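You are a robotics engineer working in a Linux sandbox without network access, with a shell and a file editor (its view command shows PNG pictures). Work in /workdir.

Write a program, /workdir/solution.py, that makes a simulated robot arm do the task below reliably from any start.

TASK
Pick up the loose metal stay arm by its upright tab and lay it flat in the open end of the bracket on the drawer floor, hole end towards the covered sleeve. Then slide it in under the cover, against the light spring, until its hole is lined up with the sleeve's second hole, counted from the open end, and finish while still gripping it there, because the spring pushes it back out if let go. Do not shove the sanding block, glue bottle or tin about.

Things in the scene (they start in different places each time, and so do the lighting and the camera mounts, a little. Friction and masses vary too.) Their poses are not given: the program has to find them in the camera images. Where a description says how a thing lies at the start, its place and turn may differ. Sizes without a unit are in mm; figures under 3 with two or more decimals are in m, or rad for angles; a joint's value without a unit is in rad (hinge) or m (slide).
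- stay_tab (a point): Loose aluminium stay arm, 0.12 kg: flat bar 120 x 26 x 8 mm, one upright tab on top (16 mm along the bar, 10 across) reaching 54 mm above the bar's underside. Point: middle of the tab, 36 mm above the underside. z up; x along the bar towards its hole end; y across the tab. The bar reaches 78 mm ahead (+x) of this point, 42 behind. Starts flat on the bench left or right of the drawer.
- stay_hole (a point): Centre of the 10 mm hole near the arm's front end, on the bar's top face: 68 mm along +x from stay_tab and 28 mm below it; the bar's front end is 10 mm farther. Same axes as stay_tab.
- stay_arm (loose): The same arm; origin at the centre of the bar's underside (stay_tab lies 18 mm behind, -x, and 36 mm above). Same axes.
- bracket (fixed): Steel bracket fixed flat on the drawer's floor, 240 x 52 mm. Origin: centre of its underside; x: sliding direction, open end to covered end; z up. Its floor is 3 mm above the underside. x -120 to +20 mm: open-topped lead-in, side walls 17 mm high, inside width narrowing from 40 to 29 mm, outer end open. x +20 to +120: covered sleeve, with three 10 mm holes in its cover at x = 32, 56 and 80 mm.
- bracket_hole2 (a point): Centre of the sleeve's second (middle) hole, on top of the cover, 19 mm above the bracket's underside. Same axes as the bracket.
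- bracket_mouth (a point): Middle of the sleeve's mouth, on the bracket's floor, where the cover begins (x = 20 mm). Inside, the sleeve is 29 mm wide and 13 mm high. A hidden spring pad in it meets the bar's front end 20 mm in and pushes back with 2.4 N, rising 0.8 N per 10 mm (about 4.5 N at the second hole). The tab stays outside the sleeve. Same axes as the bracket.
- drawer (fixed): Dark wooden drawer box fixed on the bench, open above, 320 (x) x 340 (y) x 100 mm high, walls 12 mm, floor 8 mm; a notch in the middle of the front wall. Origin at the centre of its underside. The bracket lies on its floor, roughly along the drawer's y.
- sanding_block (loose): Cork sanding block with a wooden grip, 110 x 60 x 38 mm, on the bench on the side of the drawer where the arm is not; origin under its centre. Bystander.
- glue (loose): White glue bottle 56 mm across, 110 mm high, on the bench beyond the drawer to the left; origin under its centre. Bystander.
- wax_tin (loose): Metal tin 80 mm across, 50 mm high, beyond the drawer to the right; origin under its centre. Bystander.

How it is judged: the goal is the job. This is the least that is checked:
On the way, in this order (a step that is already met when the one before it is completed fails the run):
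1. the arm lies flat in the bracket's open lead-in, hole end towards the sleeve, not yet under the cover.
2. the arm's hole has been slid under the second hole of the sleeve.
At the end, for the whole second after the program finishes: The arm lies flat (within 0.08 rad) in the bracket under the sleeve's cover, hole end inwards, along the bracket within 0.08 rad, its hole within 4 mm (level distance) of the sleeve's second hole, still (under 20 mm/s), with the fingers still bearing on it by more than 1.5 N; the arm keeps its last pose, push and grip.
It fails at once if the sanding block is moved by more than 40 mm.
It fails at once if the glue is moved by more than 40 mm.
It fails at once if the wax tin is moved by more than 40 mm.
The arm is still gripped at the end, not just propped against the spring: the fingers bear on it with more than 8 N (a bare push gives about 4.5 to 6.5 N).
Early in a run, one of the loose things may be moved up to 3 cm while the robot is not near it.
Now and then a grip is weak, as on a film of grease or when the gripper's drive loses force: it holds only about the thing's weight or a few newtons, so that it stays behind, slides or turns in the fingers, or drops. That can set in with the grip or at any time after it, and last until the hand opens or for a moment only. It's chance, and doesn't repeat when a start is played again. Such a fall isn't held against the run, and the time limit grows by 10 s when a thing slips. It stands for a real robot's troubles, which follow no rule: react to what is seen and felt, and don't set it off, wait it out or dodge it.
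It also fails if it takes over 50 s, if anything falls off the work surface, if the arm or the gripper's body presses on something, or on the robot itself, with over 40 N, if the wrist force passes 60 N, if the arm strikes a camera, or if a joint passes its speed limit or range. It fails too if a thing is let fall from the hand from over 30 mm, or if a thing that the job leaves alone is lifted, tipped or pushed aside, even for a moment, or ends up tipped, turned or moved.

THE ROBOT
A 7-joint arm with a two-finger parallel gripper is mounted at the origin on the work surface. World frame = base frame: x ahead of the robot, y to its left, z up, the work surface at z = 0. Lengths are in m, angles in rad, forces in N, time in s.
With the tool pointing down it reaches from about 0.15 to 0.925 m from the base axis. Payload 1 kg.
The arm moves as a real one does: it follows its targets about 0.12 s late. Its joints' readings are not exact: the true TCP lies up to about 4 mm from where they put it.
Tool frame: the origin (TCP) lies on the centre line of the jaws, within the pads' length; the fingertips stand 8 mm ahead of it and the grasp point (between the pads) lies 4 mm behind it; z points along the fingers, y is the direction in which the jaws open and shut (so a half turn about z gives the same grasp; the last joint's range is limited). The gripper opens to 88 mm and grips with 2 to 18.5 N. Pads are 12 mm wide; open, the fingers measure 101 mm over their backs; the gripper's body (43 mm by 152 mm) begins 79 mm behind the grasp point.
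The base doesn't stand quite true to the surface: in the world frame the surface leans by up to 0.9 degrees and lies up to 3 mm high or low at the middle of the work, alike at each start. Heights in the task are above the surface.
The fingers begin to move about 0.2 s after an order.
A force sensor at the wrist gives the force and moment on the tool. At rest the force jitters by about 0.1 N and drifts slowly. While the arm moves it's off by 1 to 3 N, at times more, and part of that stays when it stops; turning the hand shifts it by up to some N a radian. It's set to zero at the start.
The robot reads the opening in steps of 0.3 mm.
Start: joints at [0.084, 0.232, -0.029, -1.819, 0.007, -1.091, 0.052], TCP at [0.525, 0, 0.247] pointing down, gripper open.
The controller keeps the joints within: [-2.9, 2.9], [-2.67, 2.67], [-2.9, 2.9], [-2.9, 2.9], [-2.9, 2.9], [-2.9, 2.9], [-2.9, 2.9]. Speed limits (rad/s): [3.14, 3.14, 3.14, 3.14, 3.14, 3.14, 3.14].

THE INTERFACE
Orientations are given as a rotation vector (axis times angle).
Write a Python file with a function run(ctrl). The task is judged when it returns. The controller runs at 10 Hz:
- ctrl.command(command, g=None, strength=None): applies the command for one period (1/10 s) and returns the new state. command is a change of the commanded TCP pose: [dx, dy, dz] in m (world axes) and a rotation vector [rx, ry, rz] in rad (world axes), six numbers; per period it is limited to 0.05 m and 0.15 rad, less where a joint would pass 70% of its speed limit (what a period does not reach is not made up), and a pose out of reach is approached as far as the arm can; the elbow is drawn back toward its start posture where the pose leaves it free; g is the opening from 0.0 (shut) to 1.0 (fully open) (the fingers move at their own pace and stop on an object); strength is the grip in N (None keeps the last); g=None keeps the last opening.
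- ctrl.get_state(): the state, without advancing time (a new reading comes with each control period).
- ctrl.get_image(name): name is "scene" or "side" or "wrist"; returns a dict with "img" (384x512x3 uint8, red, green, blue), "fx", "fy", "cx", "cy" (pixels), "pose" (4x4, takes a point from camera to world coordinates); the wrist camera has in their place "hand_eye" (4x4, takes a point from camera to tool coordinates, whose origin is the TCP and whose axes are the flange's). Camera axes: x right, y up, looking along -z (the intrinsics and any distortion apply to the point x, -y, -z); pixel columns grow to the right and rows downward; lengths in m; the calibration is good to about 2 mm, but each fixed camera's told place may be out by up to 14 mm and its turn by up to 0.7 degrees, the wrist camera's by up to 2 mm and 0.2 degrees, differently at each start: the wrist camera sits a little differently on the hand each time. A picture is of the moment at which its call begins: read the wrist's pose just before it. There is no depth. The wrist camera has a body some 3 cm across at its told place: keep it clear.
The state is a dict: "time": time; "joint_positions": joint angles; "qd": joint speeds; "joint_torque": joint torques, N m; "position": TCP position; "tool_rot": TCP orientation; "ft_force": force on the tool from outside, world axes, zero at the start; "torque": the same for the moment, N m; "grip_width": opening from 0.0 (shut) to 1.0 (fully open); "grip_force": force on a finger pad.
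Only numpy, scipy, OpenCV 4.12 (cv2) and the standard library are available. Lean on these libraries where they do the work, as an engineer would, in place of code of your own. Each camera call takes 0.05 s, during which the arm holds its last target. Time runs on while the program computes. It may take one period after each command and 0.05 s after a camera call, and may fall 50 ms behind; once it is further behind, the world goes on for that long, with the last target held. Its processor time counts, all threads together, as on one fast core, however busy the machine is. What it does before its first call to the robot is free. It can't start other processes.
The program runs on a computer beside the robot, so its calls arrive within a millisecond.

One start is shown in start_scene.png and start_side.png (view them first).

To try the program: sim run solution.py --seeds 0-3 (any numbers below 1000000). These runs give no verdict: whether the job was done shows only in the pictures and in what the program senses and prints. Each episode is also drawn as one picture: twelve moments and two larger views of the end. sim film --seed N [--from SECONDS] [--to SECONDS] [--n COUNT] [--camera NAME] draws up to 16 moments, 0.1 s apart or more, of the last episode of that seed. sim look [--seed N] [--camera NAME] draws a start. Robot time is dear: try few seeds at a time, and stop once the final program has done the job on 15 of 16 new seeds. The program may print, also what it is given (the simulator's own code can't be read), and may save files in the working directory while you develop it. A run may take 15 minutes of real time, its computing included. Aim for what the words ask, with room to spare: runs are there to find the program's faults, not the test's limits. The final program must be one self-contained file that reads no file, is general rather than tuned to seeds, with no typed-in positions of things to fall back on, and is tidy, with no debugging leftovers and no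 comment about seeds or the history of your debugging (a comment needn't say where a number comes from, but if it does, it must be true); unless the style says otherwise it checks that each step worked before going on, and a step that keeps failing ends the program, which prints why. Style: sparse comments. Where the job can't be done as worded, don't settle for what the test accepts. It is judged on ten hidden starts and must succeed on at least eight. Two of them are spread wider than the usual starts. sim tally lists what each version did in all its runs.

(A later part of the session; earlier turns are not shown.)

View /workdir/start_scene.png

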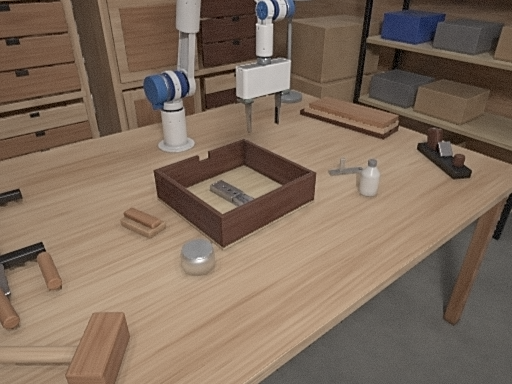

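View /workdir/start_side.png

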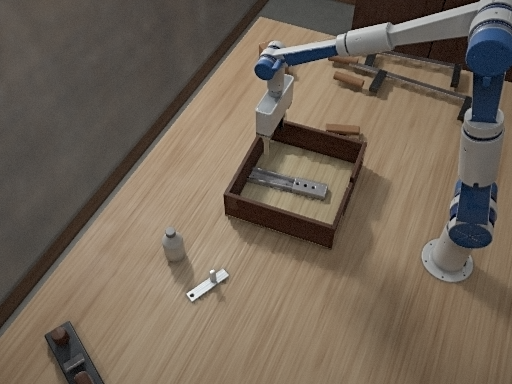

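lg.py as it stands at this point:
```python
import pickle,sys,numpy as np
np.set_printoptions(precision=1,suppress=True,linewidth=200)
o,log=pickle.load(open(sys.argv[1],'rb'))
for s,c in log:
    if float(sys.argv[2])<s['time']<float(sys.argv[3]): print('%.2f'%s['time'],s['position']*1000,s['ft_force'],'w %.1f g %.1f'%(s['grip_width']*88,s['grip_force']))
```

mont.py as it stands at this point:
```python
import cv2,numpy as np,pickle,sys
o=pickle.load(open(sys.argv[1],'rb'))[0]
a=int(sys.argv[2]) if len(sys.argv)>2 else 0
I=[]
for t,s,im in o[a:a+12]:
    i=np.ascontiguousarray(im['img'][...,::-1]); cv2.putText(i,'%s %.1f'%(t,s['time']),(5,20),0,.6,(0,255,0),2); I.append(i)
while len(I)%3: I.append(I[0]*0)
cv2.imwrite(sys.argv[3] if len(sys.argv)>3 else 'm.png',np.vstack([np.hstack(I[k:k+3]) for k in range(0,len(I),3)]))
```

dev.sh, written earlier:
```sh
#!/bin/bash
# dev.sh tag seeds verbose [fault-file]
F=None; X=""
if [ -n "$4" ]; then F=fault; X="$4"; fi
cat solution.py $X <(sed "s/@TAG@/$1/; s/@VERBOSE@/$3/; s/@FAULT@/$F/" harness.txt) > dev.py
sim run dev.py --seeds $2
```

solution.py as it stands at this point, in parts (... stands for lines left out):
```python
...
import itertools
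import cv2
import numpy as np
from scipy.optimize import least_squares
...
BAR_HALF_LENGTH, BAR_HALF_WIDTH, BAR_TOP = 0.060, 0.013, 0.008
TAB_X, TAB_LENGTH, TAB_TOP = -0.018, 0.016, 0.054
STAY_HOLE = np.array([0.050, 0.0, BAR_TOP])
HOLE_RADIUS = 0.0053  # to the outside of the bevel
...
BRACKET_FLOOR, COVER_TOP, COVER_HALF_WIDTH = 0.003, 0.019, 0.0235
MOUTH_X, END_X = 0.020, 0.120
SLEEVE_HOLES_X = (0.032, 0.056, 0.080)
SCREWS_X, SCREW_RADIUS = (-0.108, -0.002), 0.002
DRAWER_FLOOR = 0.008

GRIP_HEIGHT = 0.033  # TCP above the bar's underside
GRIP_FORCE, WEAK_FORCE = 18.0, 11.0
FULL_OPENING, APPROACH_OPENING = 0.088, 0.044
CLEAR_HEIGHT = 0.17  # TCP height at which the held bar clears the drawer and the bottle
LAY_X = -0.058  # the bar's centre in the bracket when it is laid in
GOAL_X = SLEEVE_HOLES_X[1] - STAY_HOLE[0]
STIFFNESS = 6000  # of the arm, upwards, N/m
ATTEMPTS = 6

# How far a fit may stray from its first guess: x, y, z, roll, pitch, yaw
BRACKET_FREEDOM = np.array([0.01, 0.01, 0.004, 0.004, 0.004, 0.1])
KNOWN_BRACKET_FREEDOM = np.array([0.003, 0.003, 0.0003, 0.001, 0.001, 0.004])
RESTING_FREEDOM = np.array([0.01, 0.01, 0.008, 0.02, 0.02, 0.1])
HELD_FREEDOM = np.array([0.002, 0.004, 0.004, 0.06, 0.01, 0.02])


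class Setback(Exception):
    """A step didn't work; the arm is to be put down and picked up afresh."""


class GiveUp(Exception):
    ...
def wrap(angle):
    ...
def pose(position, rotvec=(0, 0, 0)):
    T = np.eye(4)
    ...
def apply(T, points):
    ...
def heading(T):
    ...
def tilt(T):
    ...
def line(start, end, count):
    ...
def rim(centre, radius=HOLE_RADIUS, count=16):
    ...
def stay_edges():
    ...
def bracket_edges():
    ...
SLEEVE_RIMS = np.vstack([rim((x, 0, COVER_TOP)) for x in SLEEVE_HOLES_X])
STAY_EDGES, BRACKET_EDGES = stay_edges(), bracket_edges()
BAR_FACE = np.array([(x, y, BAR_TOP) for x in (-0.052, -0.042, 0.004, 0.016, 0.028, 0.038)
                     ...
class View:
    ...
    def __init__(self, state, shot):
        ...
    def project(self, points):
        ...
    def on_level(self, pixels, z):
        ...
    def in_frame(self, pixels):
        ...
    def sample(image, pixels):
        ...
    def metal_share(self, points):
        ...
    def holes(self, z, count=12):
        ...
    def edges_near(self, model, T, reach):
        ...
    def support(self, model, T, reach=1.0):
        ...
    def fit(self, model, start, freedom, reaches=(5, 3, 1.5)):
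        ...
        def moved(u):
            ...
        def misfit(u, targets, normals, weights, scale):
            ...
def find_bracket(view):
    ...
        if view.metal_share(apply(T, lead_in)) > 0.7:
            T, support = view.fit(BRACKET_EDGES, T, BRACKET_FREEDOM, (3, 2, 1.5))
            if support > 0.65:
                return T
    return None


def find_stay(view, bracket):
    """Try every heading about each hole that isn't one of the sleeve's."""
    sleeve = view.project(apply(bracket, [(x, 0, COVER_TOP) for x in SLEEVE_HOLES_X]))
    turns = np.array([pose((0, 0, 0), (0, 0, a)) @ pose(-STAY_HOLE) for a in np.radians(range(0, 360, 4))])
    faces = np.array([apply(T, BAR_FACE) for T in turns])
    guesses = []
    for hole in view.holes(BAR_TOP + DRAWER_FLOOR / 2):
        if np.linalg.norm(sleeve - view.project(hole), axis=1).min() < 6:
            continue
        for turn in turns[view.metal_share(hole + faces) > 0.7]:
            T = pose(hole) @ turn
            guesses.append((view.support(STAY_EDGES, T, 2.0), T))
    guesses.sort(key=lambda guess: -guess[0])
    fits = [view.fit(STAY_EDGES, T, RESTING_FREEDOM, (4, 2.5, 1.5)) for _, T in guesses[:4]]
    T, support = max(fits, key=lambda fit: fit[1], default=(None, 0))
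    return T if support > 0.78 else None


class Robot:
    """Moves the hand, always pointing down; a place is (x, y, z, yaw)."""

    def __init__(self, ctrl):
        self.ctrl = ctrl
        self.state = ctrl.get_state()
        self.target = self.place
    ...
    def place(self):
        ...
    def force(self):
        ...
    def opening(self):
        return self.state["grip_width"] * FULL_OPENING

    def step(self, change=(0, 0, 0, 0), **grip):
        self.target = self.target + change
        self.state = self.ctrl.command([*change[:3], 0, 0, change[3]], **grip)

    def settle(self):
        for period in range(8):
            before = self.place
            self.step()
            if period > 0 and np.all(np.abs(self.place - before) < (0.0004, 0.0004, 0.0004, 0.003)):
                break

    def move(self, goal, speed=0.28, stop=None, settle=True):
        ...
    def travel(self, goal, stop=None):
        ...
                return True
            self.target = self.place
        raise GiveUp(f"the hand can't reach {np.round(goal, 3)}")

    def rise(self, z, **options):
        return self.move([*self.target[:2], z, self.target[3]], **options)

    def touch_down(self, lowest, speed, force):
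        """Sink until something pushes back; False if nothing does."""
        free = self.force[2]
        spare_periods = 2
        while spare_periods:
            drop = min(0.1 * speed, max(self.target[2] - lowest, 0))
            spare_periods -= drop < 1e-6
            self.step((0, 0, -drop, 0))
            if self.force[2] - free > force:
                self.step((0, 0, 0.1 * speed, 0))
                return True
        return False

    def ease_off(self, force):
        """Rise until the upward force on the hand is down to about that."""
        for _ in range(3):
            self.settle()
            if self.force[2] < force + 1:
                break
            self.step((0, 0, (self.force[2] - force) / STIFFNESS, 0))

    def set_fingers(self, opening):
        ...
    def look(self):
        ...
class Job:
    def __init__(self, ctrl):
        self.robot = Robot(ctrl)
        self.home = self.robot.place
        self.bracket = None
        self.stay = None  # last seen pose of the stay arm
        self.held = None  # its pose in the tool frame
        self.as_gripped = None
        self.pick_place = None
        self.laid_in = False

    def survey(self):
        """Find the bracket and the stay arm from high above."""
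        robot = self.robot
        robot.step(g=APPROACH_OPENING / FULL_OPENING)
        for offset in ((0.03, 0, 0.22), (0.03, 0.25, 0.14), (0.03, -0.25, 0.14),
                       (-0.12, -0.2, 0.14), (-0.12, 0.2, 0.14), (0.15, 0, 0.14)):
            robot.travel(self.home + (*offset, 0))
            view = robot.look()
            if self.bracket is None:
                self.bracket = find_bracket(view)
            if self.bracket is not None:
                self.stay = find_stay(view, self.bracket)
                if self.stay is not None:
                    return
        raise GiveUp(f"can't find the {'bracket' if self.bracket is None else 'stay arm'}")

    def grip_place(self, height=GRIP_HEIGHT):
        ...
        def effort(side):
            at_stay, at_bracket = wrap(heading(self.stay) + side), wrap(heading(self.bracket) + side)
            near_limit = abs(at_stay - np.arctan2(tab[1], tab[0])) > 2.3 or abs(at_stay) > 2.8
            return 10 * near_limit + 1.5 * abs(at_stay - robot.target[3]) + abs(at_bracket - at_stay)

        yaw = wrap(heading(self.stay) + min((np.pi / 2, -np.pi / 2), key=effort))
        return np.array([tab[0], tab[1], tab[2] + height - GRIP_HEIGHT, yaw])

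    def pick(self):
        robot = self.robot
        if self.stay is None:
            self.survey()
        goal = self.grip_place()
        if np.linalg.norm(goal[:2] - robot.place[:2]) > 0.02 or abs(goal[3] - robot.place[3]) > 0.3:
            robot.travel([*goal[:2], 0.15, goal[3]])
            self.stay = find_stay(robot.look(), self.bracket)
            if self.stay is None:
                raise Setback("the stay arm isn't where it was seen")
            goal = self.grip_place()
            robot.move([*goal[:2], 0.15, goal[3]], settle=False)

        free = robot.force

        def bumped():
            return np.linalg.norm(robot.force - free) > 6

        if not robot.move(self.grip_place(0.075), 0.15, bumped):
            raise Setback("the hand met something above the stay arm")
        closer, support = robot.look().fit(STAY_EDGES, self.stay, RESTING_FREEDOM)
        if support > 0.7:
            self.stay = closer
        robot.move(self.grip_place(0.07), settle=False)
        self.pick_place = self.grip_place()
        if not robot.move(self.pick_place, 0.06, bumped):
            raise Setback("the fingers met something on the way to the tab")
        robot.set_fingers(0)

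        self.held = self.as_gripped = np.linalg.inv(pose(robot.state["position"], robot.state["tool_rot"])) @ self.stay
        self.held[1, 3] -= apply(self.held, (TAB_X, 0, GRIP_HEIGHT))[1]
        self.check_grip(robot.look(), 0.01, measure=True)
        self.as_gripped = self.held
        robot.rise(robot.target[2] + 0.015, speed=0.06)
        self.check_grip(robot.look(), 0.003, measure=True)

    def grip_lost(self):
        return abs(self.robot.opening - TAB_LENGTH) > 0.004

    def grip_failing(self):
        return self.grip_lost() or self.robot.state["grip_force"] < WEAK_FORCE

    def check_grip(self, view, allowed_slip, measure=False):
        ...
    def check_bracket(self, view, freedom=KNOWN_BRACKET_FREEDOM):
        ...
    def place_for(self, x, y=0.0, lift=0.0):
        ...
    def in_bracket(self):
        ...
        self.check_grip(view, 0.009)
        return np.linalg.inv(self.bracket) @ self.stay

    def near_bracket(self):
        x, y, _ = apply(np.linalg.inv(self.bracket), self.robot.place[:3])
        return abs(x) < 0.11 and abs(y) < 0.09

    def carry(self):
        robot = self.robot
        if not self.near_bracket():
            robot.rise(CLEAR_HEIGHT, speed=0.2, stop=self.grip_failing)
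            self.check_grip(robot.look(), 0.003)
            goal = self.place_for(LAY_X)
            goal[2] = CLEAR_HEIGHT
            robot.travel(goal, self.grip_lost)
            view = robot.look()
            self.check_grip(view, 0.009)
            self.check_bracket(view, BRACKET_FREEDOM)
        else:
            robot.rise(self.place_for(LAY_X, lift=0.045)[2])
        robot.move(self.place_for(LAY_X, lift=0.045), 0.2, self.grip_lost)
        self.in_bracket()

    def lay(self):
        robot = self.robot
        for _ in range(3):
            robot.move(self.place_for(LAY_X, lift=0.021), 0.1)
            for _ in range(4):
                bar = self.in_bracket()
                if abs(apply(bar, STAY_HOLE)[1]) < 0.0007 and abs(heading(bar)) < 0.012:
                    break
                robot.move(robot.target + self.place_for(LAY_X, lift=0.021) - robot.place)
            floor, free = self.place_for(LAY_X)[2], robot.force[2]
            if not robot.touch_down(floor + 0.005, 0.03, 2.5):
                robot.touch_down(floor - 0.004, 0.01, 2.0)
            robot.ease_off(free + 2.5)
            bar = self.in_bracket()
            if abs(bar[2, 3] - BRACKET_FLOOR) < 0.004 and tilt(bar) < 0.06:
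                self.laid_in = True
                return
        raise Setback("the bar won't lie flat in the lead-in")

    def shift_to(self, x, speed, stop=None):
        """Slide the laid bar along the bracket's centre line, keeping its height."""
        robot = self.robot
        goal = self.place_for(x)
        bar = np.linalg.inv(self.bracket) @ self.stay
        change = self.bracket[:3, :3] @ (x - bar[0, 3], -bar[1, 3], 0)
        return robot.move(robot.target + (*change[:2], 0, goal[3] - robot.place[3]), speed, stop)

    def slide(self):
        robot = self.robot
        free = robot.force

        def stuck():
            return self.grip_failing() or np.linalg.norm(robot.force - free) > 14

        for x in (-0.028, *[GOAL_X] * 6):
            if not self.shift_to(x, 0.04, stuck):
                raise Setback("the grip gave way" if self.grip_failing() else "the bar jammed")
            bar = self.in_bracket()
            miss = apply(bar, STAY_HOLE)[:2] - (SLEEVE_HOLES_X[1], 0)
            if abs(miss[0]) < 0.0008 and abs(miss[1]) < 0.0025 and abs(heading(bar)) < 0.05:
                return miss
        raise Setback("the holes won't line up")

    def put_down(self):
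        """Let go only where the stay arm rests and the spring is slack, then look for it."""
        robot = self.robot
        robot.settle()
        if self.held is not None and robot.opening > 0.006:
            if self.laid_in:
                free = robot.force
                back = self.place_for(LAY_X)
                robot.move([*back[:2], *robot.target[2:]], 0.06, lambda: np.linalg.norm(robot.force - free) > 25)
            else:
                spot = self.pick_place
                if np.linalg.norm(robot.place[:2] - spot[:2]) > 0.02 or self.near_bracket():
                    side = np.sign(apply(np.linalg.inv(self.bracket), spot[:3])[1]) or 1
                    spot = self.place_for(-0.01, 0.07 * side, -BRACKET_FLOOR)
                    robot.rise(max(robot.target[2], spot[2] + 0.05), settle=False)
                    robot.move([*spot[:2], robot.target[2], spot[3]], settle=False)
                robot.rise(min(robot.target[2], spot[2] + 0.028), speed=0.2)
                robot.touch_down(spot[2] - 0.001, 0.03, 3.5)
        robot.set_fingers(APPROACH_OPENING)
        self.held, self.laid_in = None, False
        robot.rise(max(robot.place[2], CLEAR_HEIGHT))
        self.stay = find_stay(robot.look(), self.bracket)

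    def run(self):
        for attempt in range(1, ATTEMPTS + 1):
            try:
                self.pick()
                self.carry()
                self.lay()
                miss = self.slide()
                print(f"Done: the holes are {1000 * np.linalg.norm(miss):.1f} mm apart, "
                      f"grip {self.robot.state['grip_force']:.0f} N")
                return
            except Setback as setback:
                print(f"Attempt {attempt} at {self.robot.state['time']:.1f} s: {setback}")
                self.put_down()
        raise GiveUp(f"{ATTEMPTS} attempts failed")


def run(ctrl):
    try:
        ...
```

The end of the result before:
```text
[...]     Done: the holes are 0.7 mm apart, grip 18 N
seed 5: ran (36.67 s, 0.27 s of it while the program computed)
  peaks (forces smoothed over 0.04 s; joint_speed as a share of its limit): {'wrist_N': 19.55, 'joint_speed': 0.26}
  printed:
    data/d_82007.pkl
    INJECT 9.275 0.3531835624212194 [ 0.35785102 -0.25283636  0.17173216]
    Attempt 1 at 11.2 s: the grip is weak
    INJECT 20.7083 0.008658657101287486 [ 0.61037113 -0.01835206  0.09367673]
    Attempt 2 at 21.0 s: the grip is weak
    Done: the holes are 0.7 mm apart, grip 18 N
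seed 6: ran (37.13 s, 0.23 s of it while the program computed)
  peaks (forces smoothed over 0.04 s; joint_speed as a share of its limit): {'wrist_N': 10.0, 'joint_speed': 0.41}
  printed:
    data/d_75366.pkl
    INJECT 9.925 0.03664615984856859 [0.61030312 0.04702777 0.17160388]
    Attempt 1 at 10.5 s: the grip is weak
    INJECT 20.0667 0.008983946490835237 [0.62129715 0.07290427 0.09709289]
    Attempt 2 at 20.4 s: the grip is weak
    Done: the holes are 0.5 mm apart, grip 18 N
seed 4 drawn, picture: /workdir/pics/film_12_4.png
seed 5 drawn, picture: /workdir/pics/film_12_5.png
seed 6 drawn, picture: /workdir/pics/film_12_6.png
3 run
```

```bash
cd /workdir; cat > f2.py <<'E'

def fault(s,st,g,strength):
    m=s.mem
    job=sys._getframe(2)
    while job and not isinstance(job.f_locals.get('self'),Job): job=job.f_back
    job=job.f_locals['self']
    if m.get('k',0)>0:
        m['k']-=1
        return (.2 if m['k'] else 0.0),strength
    if job.bracket is not None and st['grip_force']>15 and 14<st['grip_width']*88<18 and m.get('n',0)<2:
        d=np.linalg.norm(apply(np.linalg.inv(job.bracket),st['position'])[:2]-(-.076,0))
        plan=m.setdefault('plan',PLAN[int(job.bracket[0,3]*1e4)%len(PLAN)])
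        if st['position'][2]>.085 and d<plan[m.get('n',0)]:
            m['k']=3; m['n']=m.get('n',0)+1; print('INJECT',st['time'],d,st['position']); return .2,strength
    return g,strength
PLAN=[(.3,.01),(.2,.01),(.12,.01)]
E
./dev.sh e 4-6 0 f2.py
```

```text
seed 4: ran (31.24 s, 0.19 s of it while the program computed)
  peaks (forces smoothed over 0.04 s; joint_speed as a share of its limit): {'wrist_N': 4.49, 'joint_speed': 0.36}
  printed:
    data/e_87130.pkl
    INJECT 9.35 0.2701812448431955 [0.58838185 0.20161039 0.17162432]
    Attempt 1 at 9.9 s: the tab isn't between the fingers
    INJECT 17.7833 0.009881862076374837 [0.75793475 0.00405651 0.09258325]
    Attempt 2 at 18.3 s: the grip is weak
    Done: the holes are 0.8 mm apart, grip 18 N
seed 5: ran (35.82 s, 0.22 s of it while the program computed)
  peaks (forces smoothed over 0.04 s; joint_speed as a share of its limit): {'wrist_N': 4.56, 'joint_speed': 0.47}
  printed:
    data/e_82007.pkl
    INJECT 9.45 0.28022447737190026 [ 0.41152016 -0.20341299  0.17200098]
    Attempt 1 at 10.1 s: the tab isn't between the fingers
    INJECT 21.3 0.0030212110419421323 [ 0.61489804 -0.01505241  0.17117184]
    Attempt 2 at 21.9 s: the tab isn't between the fingers
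    Done: the holes are 0.7 mm apart, grip 18 N
seed 6: ran (31.91 s, 0.16 s of it while the program computed)
  peaks (forces smoothed over 0.04 s; joint_speed as a share of its limit): {'wrist_N': 10.84, 'joint_speed': 0.41}
  printed:
    data/e_75366.pkl
    INJECT 9.65 0.0931326114670473 [ 0.58793781 -0.00492564  0.17173733]
    Attempt 1 at 10.4 s: the tab isn't between the fingers
    INJECT 15.7667 0.00035393874920916697 [0.62722818 0.07917895 0.08546889]
    Attempt 2 at 16.6 s: the tab isn't between the fingers
    Done: the holes are 0.9 mm apart, grip 18 N
seed 4 drawn, picture: /workdir/pics/film_15_4.png
seed 5 drawn, picture: /workdir/pics/film_15_5.png
seed 6 drawn, picture: /workdir/pics/film_15_6.png
3 run
```

```bash
cd /workdir; cat > t6.py <<'E'
import cv2,numpy as np,pickle,glob,sys
I=[]
for f in sorted(glob.glob(sys.argv[1])):
    o=pickle.load(open(f,'rb'))[0]
    for k,(t,s,im) in enumerate(o):
        if t=='put_down':
            for t,s,im in o[k:k+2]:
                i=np.ascontiguousarray(im['img'][...,::-1]); cv2.putText(i,'%s %s %.1f'%(f[5:12],t,s['time']),(5,20),0,.6,(0,255,0),2); I.append(i)
while len(I)%4: I.append(I[0]*0)
cv2.imwrite('m.png',np.vstack([np.hstack(I[k:k+4]) for k in range(0,len(I),4)]))
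E
python3 t6.py 'data/e_*'
```

View /workdir/m.png

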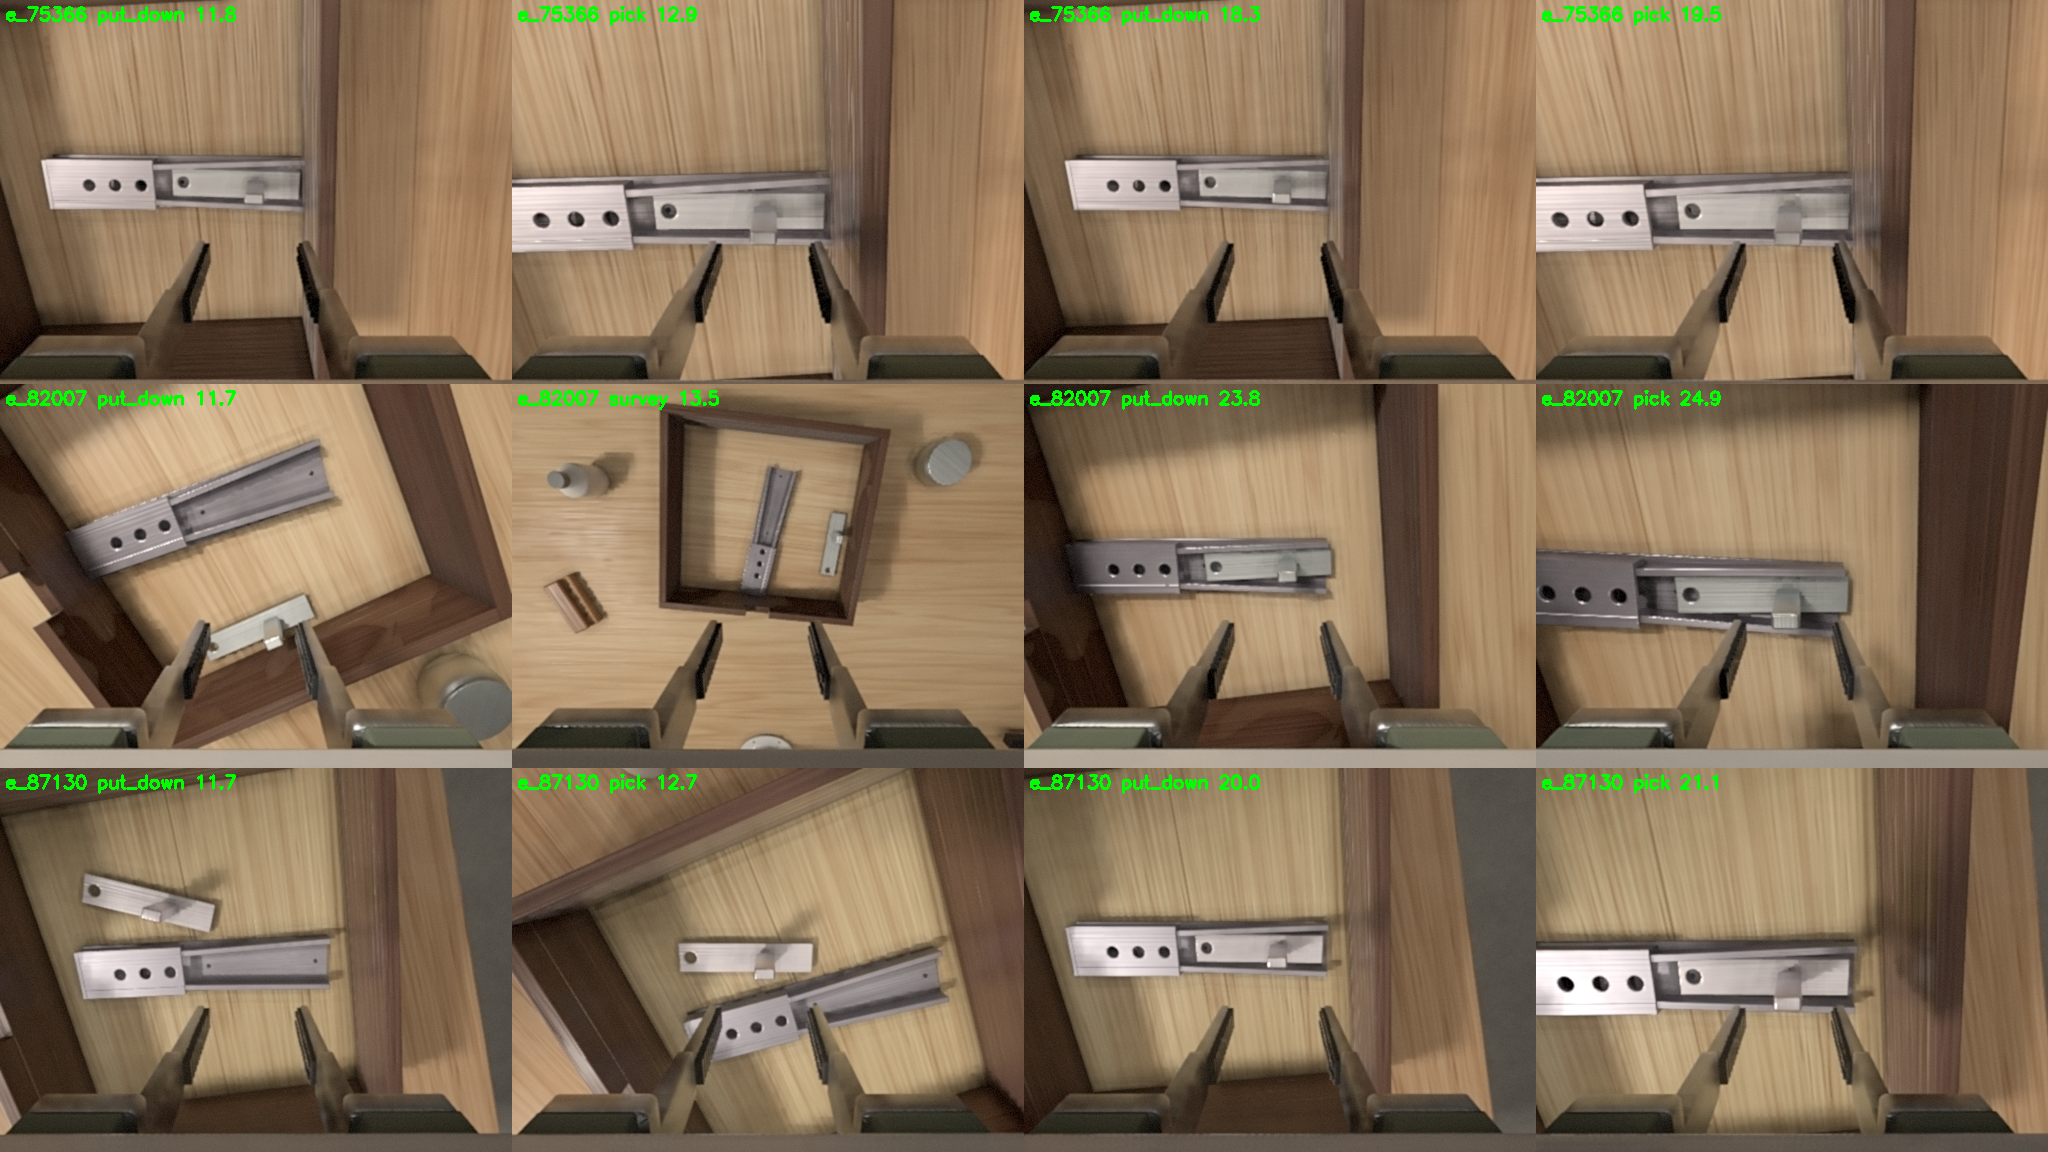

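```bash
cd /workdir; python3 - <<'E'
s=open('solution.py').read()
def rep(a,b):
    global s
    assert s.count(a)==1,a
    s=s.replace(a,b)
def between(a,b,new):
    global s
    i=s.index(a); j=s.index(b,i); s=s[:i]+new+s[j:]
rep("LAY_X = -0.058  # the bar's centre in the bracket when it is laid in\n","""LOOK_HEIGHT = 0.075  # TCP above the bar's underside for a close look
ENTRY_X, LAY_X = -0.045, -0.054  # the bar's centre in the bracket: coming down, and laid in
""")
rep("ATTEMPTS = 6\n","""ATTEMPTS = 6
SURVEY_OFFSETS = ((0.03, 0, 0.22), (0.03, 0.25, 0.14), (0.03, -0.25, 0.14),
                  (-0.12, -0.2, 0.14), (-0.12, 0.2, 0.14), (0.15, 0, 0.14))
""")
rep("HELD_FREEDOM =","LEANING_FREEDOM = np.array([0.01, 0.01, 0.01, 0.2, 0.1, 0.1])\nHELD_FREEDOM =")
between('def find_stay','class Robot','''def find_stay(view, bracket, expected=None, leaning=False):
    """Try every heading about each hole that isn't one of the sleeve's."""
    def best_of(guesses, count):
        return sorted(guesses, key=lambda T: -view.support(STAY_EDGES, T, 2.0))[:count]

    sleeve = view.project(apply(bracket, [(x, 0, COVER_TOP) for x in SLEEVE_HOLES_X]))
    turns = np.array([pose((0, 0, 0), (0, 0, a)) for a in np.radians(range(0, 360, 4))])
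    faces = np.array([apply(T, BAR_FACE - STAY_HOLE) for T in turns])
    at_holes = [pose(hole) @ turn for hole in view.holes(BAR_TOP + DRAWER_FLOOR / 2)
                if np.linalg.norm(sleeve - view.project(hole), axis=1).min() > 6
                for turn in turns[view.metal_share(hole + faces) > 0.7]]
    guesses = best_of([T @ pose(-STAY_HOLE) for T in at_holes], 4)
    if expected is not None:
        guesses.append(expected)
    fits = [view.fit(STAY_EDGES, T, RESTING_FREEDOM, (4, 2.5, 1.5)) for T in guesses]

    if leaning and not any(support > 0.88 for _, support in fits):
        leans = [pose((0, 0, 0), (0, pitch, 0)) @ pose((0, 0, 0), (roll, 0, 0)) @ pose(-STAY_HOLE)
                 for roll in (-0.6, -0.3, 0, 0.3, 0.6) for pitch in (-0.2, 0, 0.2)]
        guesses = []
        for flat in best_of([T @ pose(-STAY_HOLE) for T in at_holes], 20):
            T = flat @ pose(STAY_HOLE)
            ray = (view.camera[:3, 3] - T[:3, 3]) / (view.camera[2, 3] - T[2, 3])
            guesses += best_of([pose(up * ray) @ T @ lean for up in (0.006, 0.016, 0.026) for lean in leans], 1)
        fits += [view.fit(STAY_EDGES, T, LEANING_FREEDOM, (4, 2.5, 1.5)) for T in best_of(guesses, 8)]
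    T, support = max(fits, key=lambda fit: fit[1], default=(None, 0))
    return T if support > 0.78 else None


''')
rep('''        self.home = self.robot.place
''','''        self.viewpoints = [self.robot.place + (*offset, 0) for offset in SURVEY_OFFSETS]
''')
rep('''        self.laid_in = False

    def survey''','''        self.laid_in = False
        self.disturbed = False  # it has been handled, so it may not be lying flat

    def survey''')
between('        for offset in ((0.03','            view = robot.look()','''        for viewpoint in self.viewpoints:
            robot.travel(viewpoint)
''')
rep('''                self.stay = find_stay(view, self.bracket)
''','''                self.stay = find_stay(view, self.bracket, leaning=self.disturbed)
''')
between('    def pick(self):','    def grip_lost','''    def approach(self):
        """Bring the open fingers above the tab, looking afresh on the way."""
        robot = self.robot
        if self.stay is None:
            self.survey()
        goal = self.grip_place()
        if np.linalg.norm(goal[:2] - robot.place[:2]) > 0.015 or abs(goal[3] - robot.place[3]) > 0.3:
            if robot.place[2] < CLEAR_HEIGHT - 0.02:
                robot.rise(CLEAR_HEIGHT, settle=False)
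            robot.travel([*goal[:2], CLEAR_HEIGHT - 0.02, goal[3]])
            self.stay = find_stay(robot.look(), self.bracket, self.stay, self.disturbed)
            if self.stay is None:
                self.viewpoints.append(self.viewpoints.pop(0))
                raise Setback("the stay arm isn't where it was seen")
            goal = self.grip_place()
            robot.move([*goal[:2], robot.target[2], goal[3]], settle=False)
        if robot.place[2] > self.grip_place(LOOK_HEIGHT + 0.015)[2]:
            if not robot.move(self.grip_place(LOOK_HEIGHT), 0.15, robot.force_guard(6)):
                raise Setback("the hand met something above the stay arm")
            closer, support = robot.look().fit(STAY_EDGES, self.stay, RESTING_FREEDOM, (4, 2.5, 1.5))
            if support > 0.7:
                self.stay = closer
        robot.move(self.grip_place(LOOK_HEIGHT - 0.005), settle=False)

    def pick(self):
        robot = self.robot
        self.pick_place = self.grip_place()
        if not robot.move(self.pick_place, 0.06, robot.force_guard(6)):
            raise Setback("the fingers met something on the way to the tab")
        robot.set_fingers(0)
        self.disturbed = True
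        view = robot.look()
        self.held = np.linalg.inv(view.tool) @ self.stay
        self.held[1, 3] -= apply(self.held, (TAB_X, 0, GRIP_HEIGHT))[1]  # the jaws centre the tab
        self.as_gripped = self.held
        self.check_grip(view, 0.01, measure=True)
        self.as_gripped = self.held
        robot.rise(robot.target[2] + 0.015, speed=0.06)
        self.check_grip(robot.look(), 0.003, measure=True)

''')
rep('''    def settle(self):''','''    def force_guard(self, limit):
        free = self.force
        return lambda: np.linalg.norm(self.force - free) > limit

    def settle(self):''')
between('    def carry(self):','    def lay(self)','''    def carry(self):
        robot = self.robot
        if self.near_bracket():
            robot.rise(self.place_for(LAY_X, lift=0.04)[2], settle=False)
        else:
            robot.rise(CLEAR_HEIGHT, speed=0.2, stop=self.grip_failing)
            self.check_grip(robot.look(), 0.003)
            goal = self.place_for(ENTRY_X)
            goal[2] = CLEAR_HEIGHT
            robot.travel(goal, self.grip_lost)
            view = robot.look()
            self.check_grip(view, 0.009)
            nearer = find_bracket(view)
            if nearer is not None and np.allclose(nearer[:3, 3], self.bracket[:3, 3], atol=0.012):
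                self.bracket = nearer
            self.check_bracket(view, BRACKET_FREEDOM)
        robot.move(self.place_for(LAY_X, lift=0.04), 0.2, self.grip_lost)
        self.in_bracket()

''')
rep('''            if not robot.touch_down(floor + 0.005, 0.03, 2.5):
                robot.touch_down(floor - 0.004, 0.01, 2.0)
''','''            if robot.rise(floor + 0.003, speed=0.03, stop=robot.force_guard(3), settle=False):
                robot.touch_down(floor - 0.004, 0.01, free + 2)
''')
between('    def touch_down','    def ease_off','''    def touch_down(self, lowest, speed, force):
        """Sink until the upward force on the hand passes that, or to the lowest height."""
        while self.target[2] > lowest + 1e-6:
            self.step((0, 0, max(-0.1 * speed, lowest - self.target[2]), 0))
            if self.force[2] > force:
                self.step((0, 0, 0.1 * speed, 0))
                return

''')
between('    def slide(self):','    def run(self)','''    def slide(self):
        overloaded = self.robot.force_guard(14)

        def push_to(x):
            if not self.shift_to(x, 0.04, lambda: self.grip_failing() or overloaded()):
                raise Setback("the bar jammed" if overloaded() else "the grip gave way")
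            return self.in_bracket()

        push_to(MOUTH_X + 0.012 - BAR_HALF_LENGTH)
        for tolerance in (0.001, 0.001, 0.001, 0.0015, 0.002, 0.002):
            bar = push_to(GOAL_X)
            miss = apply(bar, STAY_HOLE)[:2] - (SLEEVE_HOLES_X[1], 0)
            if abs(miss[0]) < tolerance and abs(miss[1]) < 0.0025 and abs(heading(bar)) < 0.05:
                return miss
        raise Setback("the holes won't line up")

    def put_down(self):
        """Bring the stay arm to where it rests with the spring slack."""
        robot = self.robot
        if self.laid_in:
            robot.move([*self.place_for(LAY_X)[:2], *robot.target[2:]], 0.08, robot.force_guard(25))
            return
        spot = self.pick_place
        if np.linalg.norm(robot.place[:2] - spot[:2]) > 0.02 or self.near_bracket():
            side = np.copysign(0.07, apply(np.linalg.inv(self.bracket), spot[:3])[1])
            spot = self.place_for(-0.01, side, -BRACKET_FLOOR)
            if robot.target[2] < spot[2] + 0.045:
                robot.rise(spot[2] + 0.05, settle=False)
            robot.move([*spot[:2], robot.target[2], spot[3]], settle=False)
        if robot.target[2] > spot[2] + 0.028:
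            robot.rise(spot[2] + 0.028, speed=0.15)
        robot.touch_down(spot[2] - 0.001, 0.03, robot.force[2] + 3.5)
        robot.settle()

    def recover(self):
        """Put the stay arm down if it's still in the hand, let go and look for it."""
        robot = self.robot
        robot.settle()
        expected, heights = None, [CLEAR_HEIGHT + 0.02]
        if self.held is not None and robot.opening > 0.006:
            self.put_down()
            expected = pose(robot.state["position"], robot.state["tool_rot"]) @ self.held
            heights.insert(0, expected[2, 3] + LOOK_HEIGHT)
        robot.set_fingers(APPROACH_OPENING)
        self.held, self.laid_in = None, False
        for height in heights:
            robot.rise(height)
            self.stay = find_stay(robot.look(), self.bracket, expected, self.disturbed)
            if self.stay is not None:
                return

''')
rep('''                self.pick()
''','''                self.approach()
                self.pick()
''')
rep('''                self.put_down()
        raise''','''                self.recover()
        raise''')
open('solution.py','w').write(s)
E
cat > f3.py <<'E'

def fault(s,st,g,strength): return g,strength
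_lay=Job.lay
_n=[0]
PLAN=[[(-.05,.018,0),(-.03,0,.5)],[(.03,-.01,.1),(-.05,-.012,0)],[(-.04,-.025,-.15),(-.015,0,0)]]
def _l(self):
    plan=PLAN[int(self.viewpoints[0][0]*0+_k[0])]
    if _n[0]<2:
        x,y,a=plan[_n[0]]; _n[0]+=1
        self.robot.move(self.place_for(x,y,.06)+(0,0,0,a)); print('DROP',x,y,a)
        for g in (.25,.25,.25,0,0,0,0): self.robot.step(g=g)
        raise Setback('injected')
    _lay(self)
_k=[0]
_sv=Job.survey
def _s(self):
    first=self.bracket is None
    _sv(self)
    if first: _k[0]=0 if self.bracket[0,3]>.65 else 1 if self.bracket[1,3]<.02 else 2
Job.survey=_s
Job.lay=_l
E
./dev.sh g 4-6 0 f3.py; sed -i 's/put_down/recover/' t6.py; python3 t6.py 'data/g_*'
```

View /workdir/m.png

```text
seed 4: stopped at 37.78 s: the arm or the gripper's body pressed on something with over 40 N (37.78 s, 2.52 s of it while the program computed)
  peaks (forces smoothed over 0.04 s; joint_speed as a share of its limit): {'wrist_N': 46.62, 'joint_speed': 0.39}
  printed:
    data/g_87130.pkl
    DROP -0.05 0.018 0
    Attempt 1 at 12.8 s: injected
    Attempt 2 at 25.9 s: the stay arm isn't where it was seen
seed 5: stopped at 50.00 s: out of time (50.0 s, 4.43 s of it while the program computed)
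  peaks (forces smoothed over 0.04 s; joint_speed as a share of its limit): {'wrist_N': 2.09, 'joint_speed': 0.53}
  printed:
    data/g_82007.pkl
    DROP 0.03 -0.01 0.1
    Attempt 1 at 13.6 s: injected
    Attempt 2 at 19.8 s: the stay arm isn't where it was seen
    Attempt 3 at 26.2 s: the stay arm isn't where it was seen
    Attempt 4 at 32.6 s: the stay arm isn't where it was seen
    Attempt 5 at 43.3 s: the stay arm isn't where it was seen
seed 6: stopped at 50.00 s: out of time (50.0 s, 4.56 s of it while the program computed)
  peaks (forces smoothed over 0.04 s; joint_speed as a share of its limit): {'wrist_N': 2.27, 'joint_speed': 0.57}
  printed:
    data/g_75366.pkl
    DROP -0.04 -0.025 -0.15
    Attempt 1 at 12.9 s: injected
    Attempt 2 at 19.4 s: the stay arm isn't where it was seen
    Attempt 3 at 26.4 s: the stay arm isn't where it was seen
    Attempt 4 at 42.2 s: the stay arm isn't where it was seen
seed 4 drawn, picture: /workdir/pics/film_18_4.png
seed 5 drawn, picture: /workdir/pics/film_18_5.png
seed 6 drawn, picture: /workdir/pics/film_18_6.png
3 run
```

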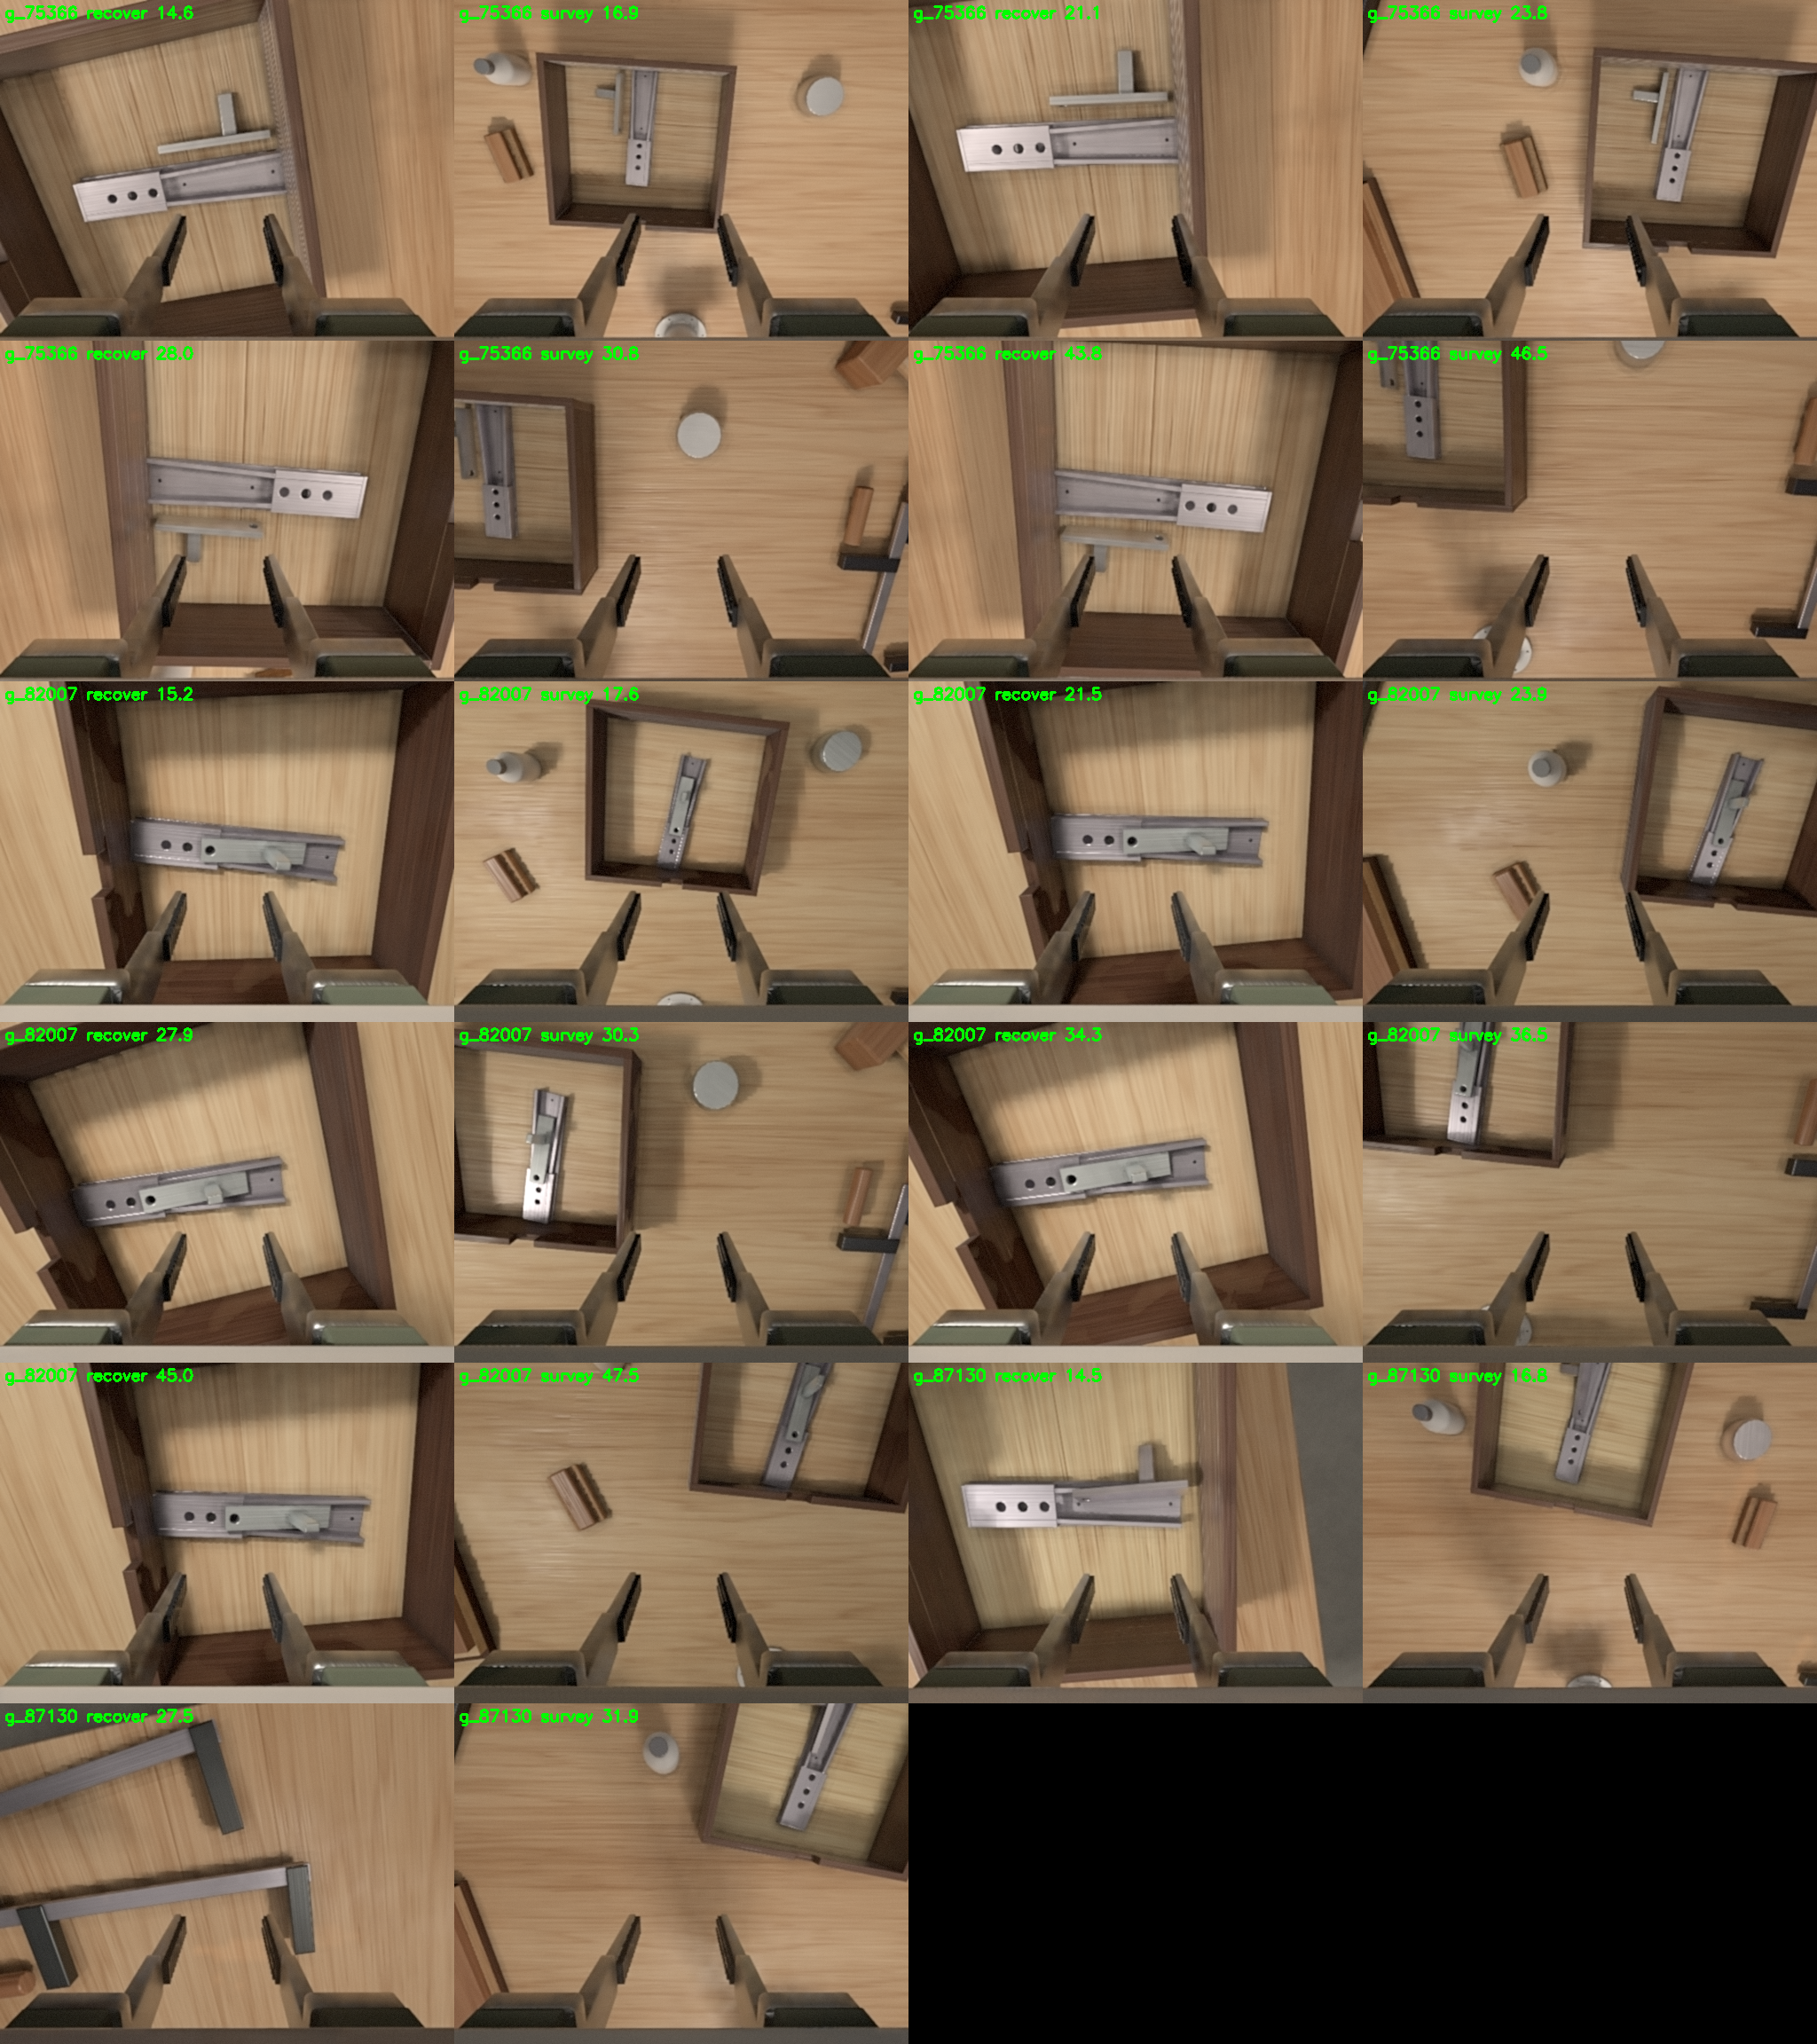

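```bash
cd /workdir; python3 lg.py data/g_87130.pkl 35.5 38;  python3 mont.py data/g_87130.pkl 12 m0.png
```

View /workdir/m0.png

```text
35.52 [ 418.1 -204.3  387.3] [-0.4 -0.   0.3] w 43.9 g 0.0
35.62 [ 408.1 -201.   387.3] [0.1 0.4 0. ] w 43.9 g 0.0
35.72 [ 406.1 -200.3  386.9] [ 0.1  0.1 -0.1] w 43.9 g 0.0
35.82 [ 405.8 -200.2  386.5] [0.2 0.  0. ] w 43.9 g 0.0
36.17 [ 405.  -200.   386.1] [ 0.5 -0.2 -0. ] w 43.9 g 0.0
36.27 [ 402.1 -199.3  384.6] [0.7 0.2 0.7] w 43.9 g 0.0
36.37 [ 394.1 -197.7  380.6] [ 0.4 -0.2  0.3] w 43.9 g 0.0
36.47 [ 380.9 -194.9  373.9] [0.5 0.2 1.2] w 43.9 g 0.0
36.57 [ 362.9 -191.   364.8] [0.1 0.2 0.2] w 43.9 g 0.0
36.67 [ 340.2 -186.2  353.3] [-0.4 -0.1  0.7] w 43.9 g 0.0
36.77 [ 313.5 -180.5  339.7] [ 0.6 -0.5 -0.3] w 43.9 g 0.0
36.87 [ 283.5 -173.7  324.4] [-0.1  0.3  0.2] w 43.9 g 0.0
36.97 [ 250.7 -166.6  307.7] [ 0.9 -0.4 -0.4] w 43.9 g 0.0
37.07 [ 215.9 -159.3  290. ] [ 1.9  0.7 -2.5] w 43.9 g 0.0
37.17 [ 180.1 -151.8  271.7] [-0.3  0.  -0.2] w 43.9 g 0.0
37.27 [ 144.1 -144.3  253.4] [-1.6  0.3 -0.2] w 43.9 g 0.0
37.37 [ 109.  -137.   235.4] [-0.4  1.3  1. ] w 43.9 g 0.0
37.47 [  75.7 -130.   218.2] [0.1 1.2 0.7] w 43.9 g 0.0
37.57 [  44.8 -123.5  202.1] [-1.   0.8 -0.1] w 43.9 g 0.0
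37.67 [  17.3 -117.6  187.7] [-0.3  0.7 -0.9] w 43.9 g 0.0
37.77 [   6.8 -120.5  185.6] [50.8 -1.8 29.5] w 44.2 g 25.5
```

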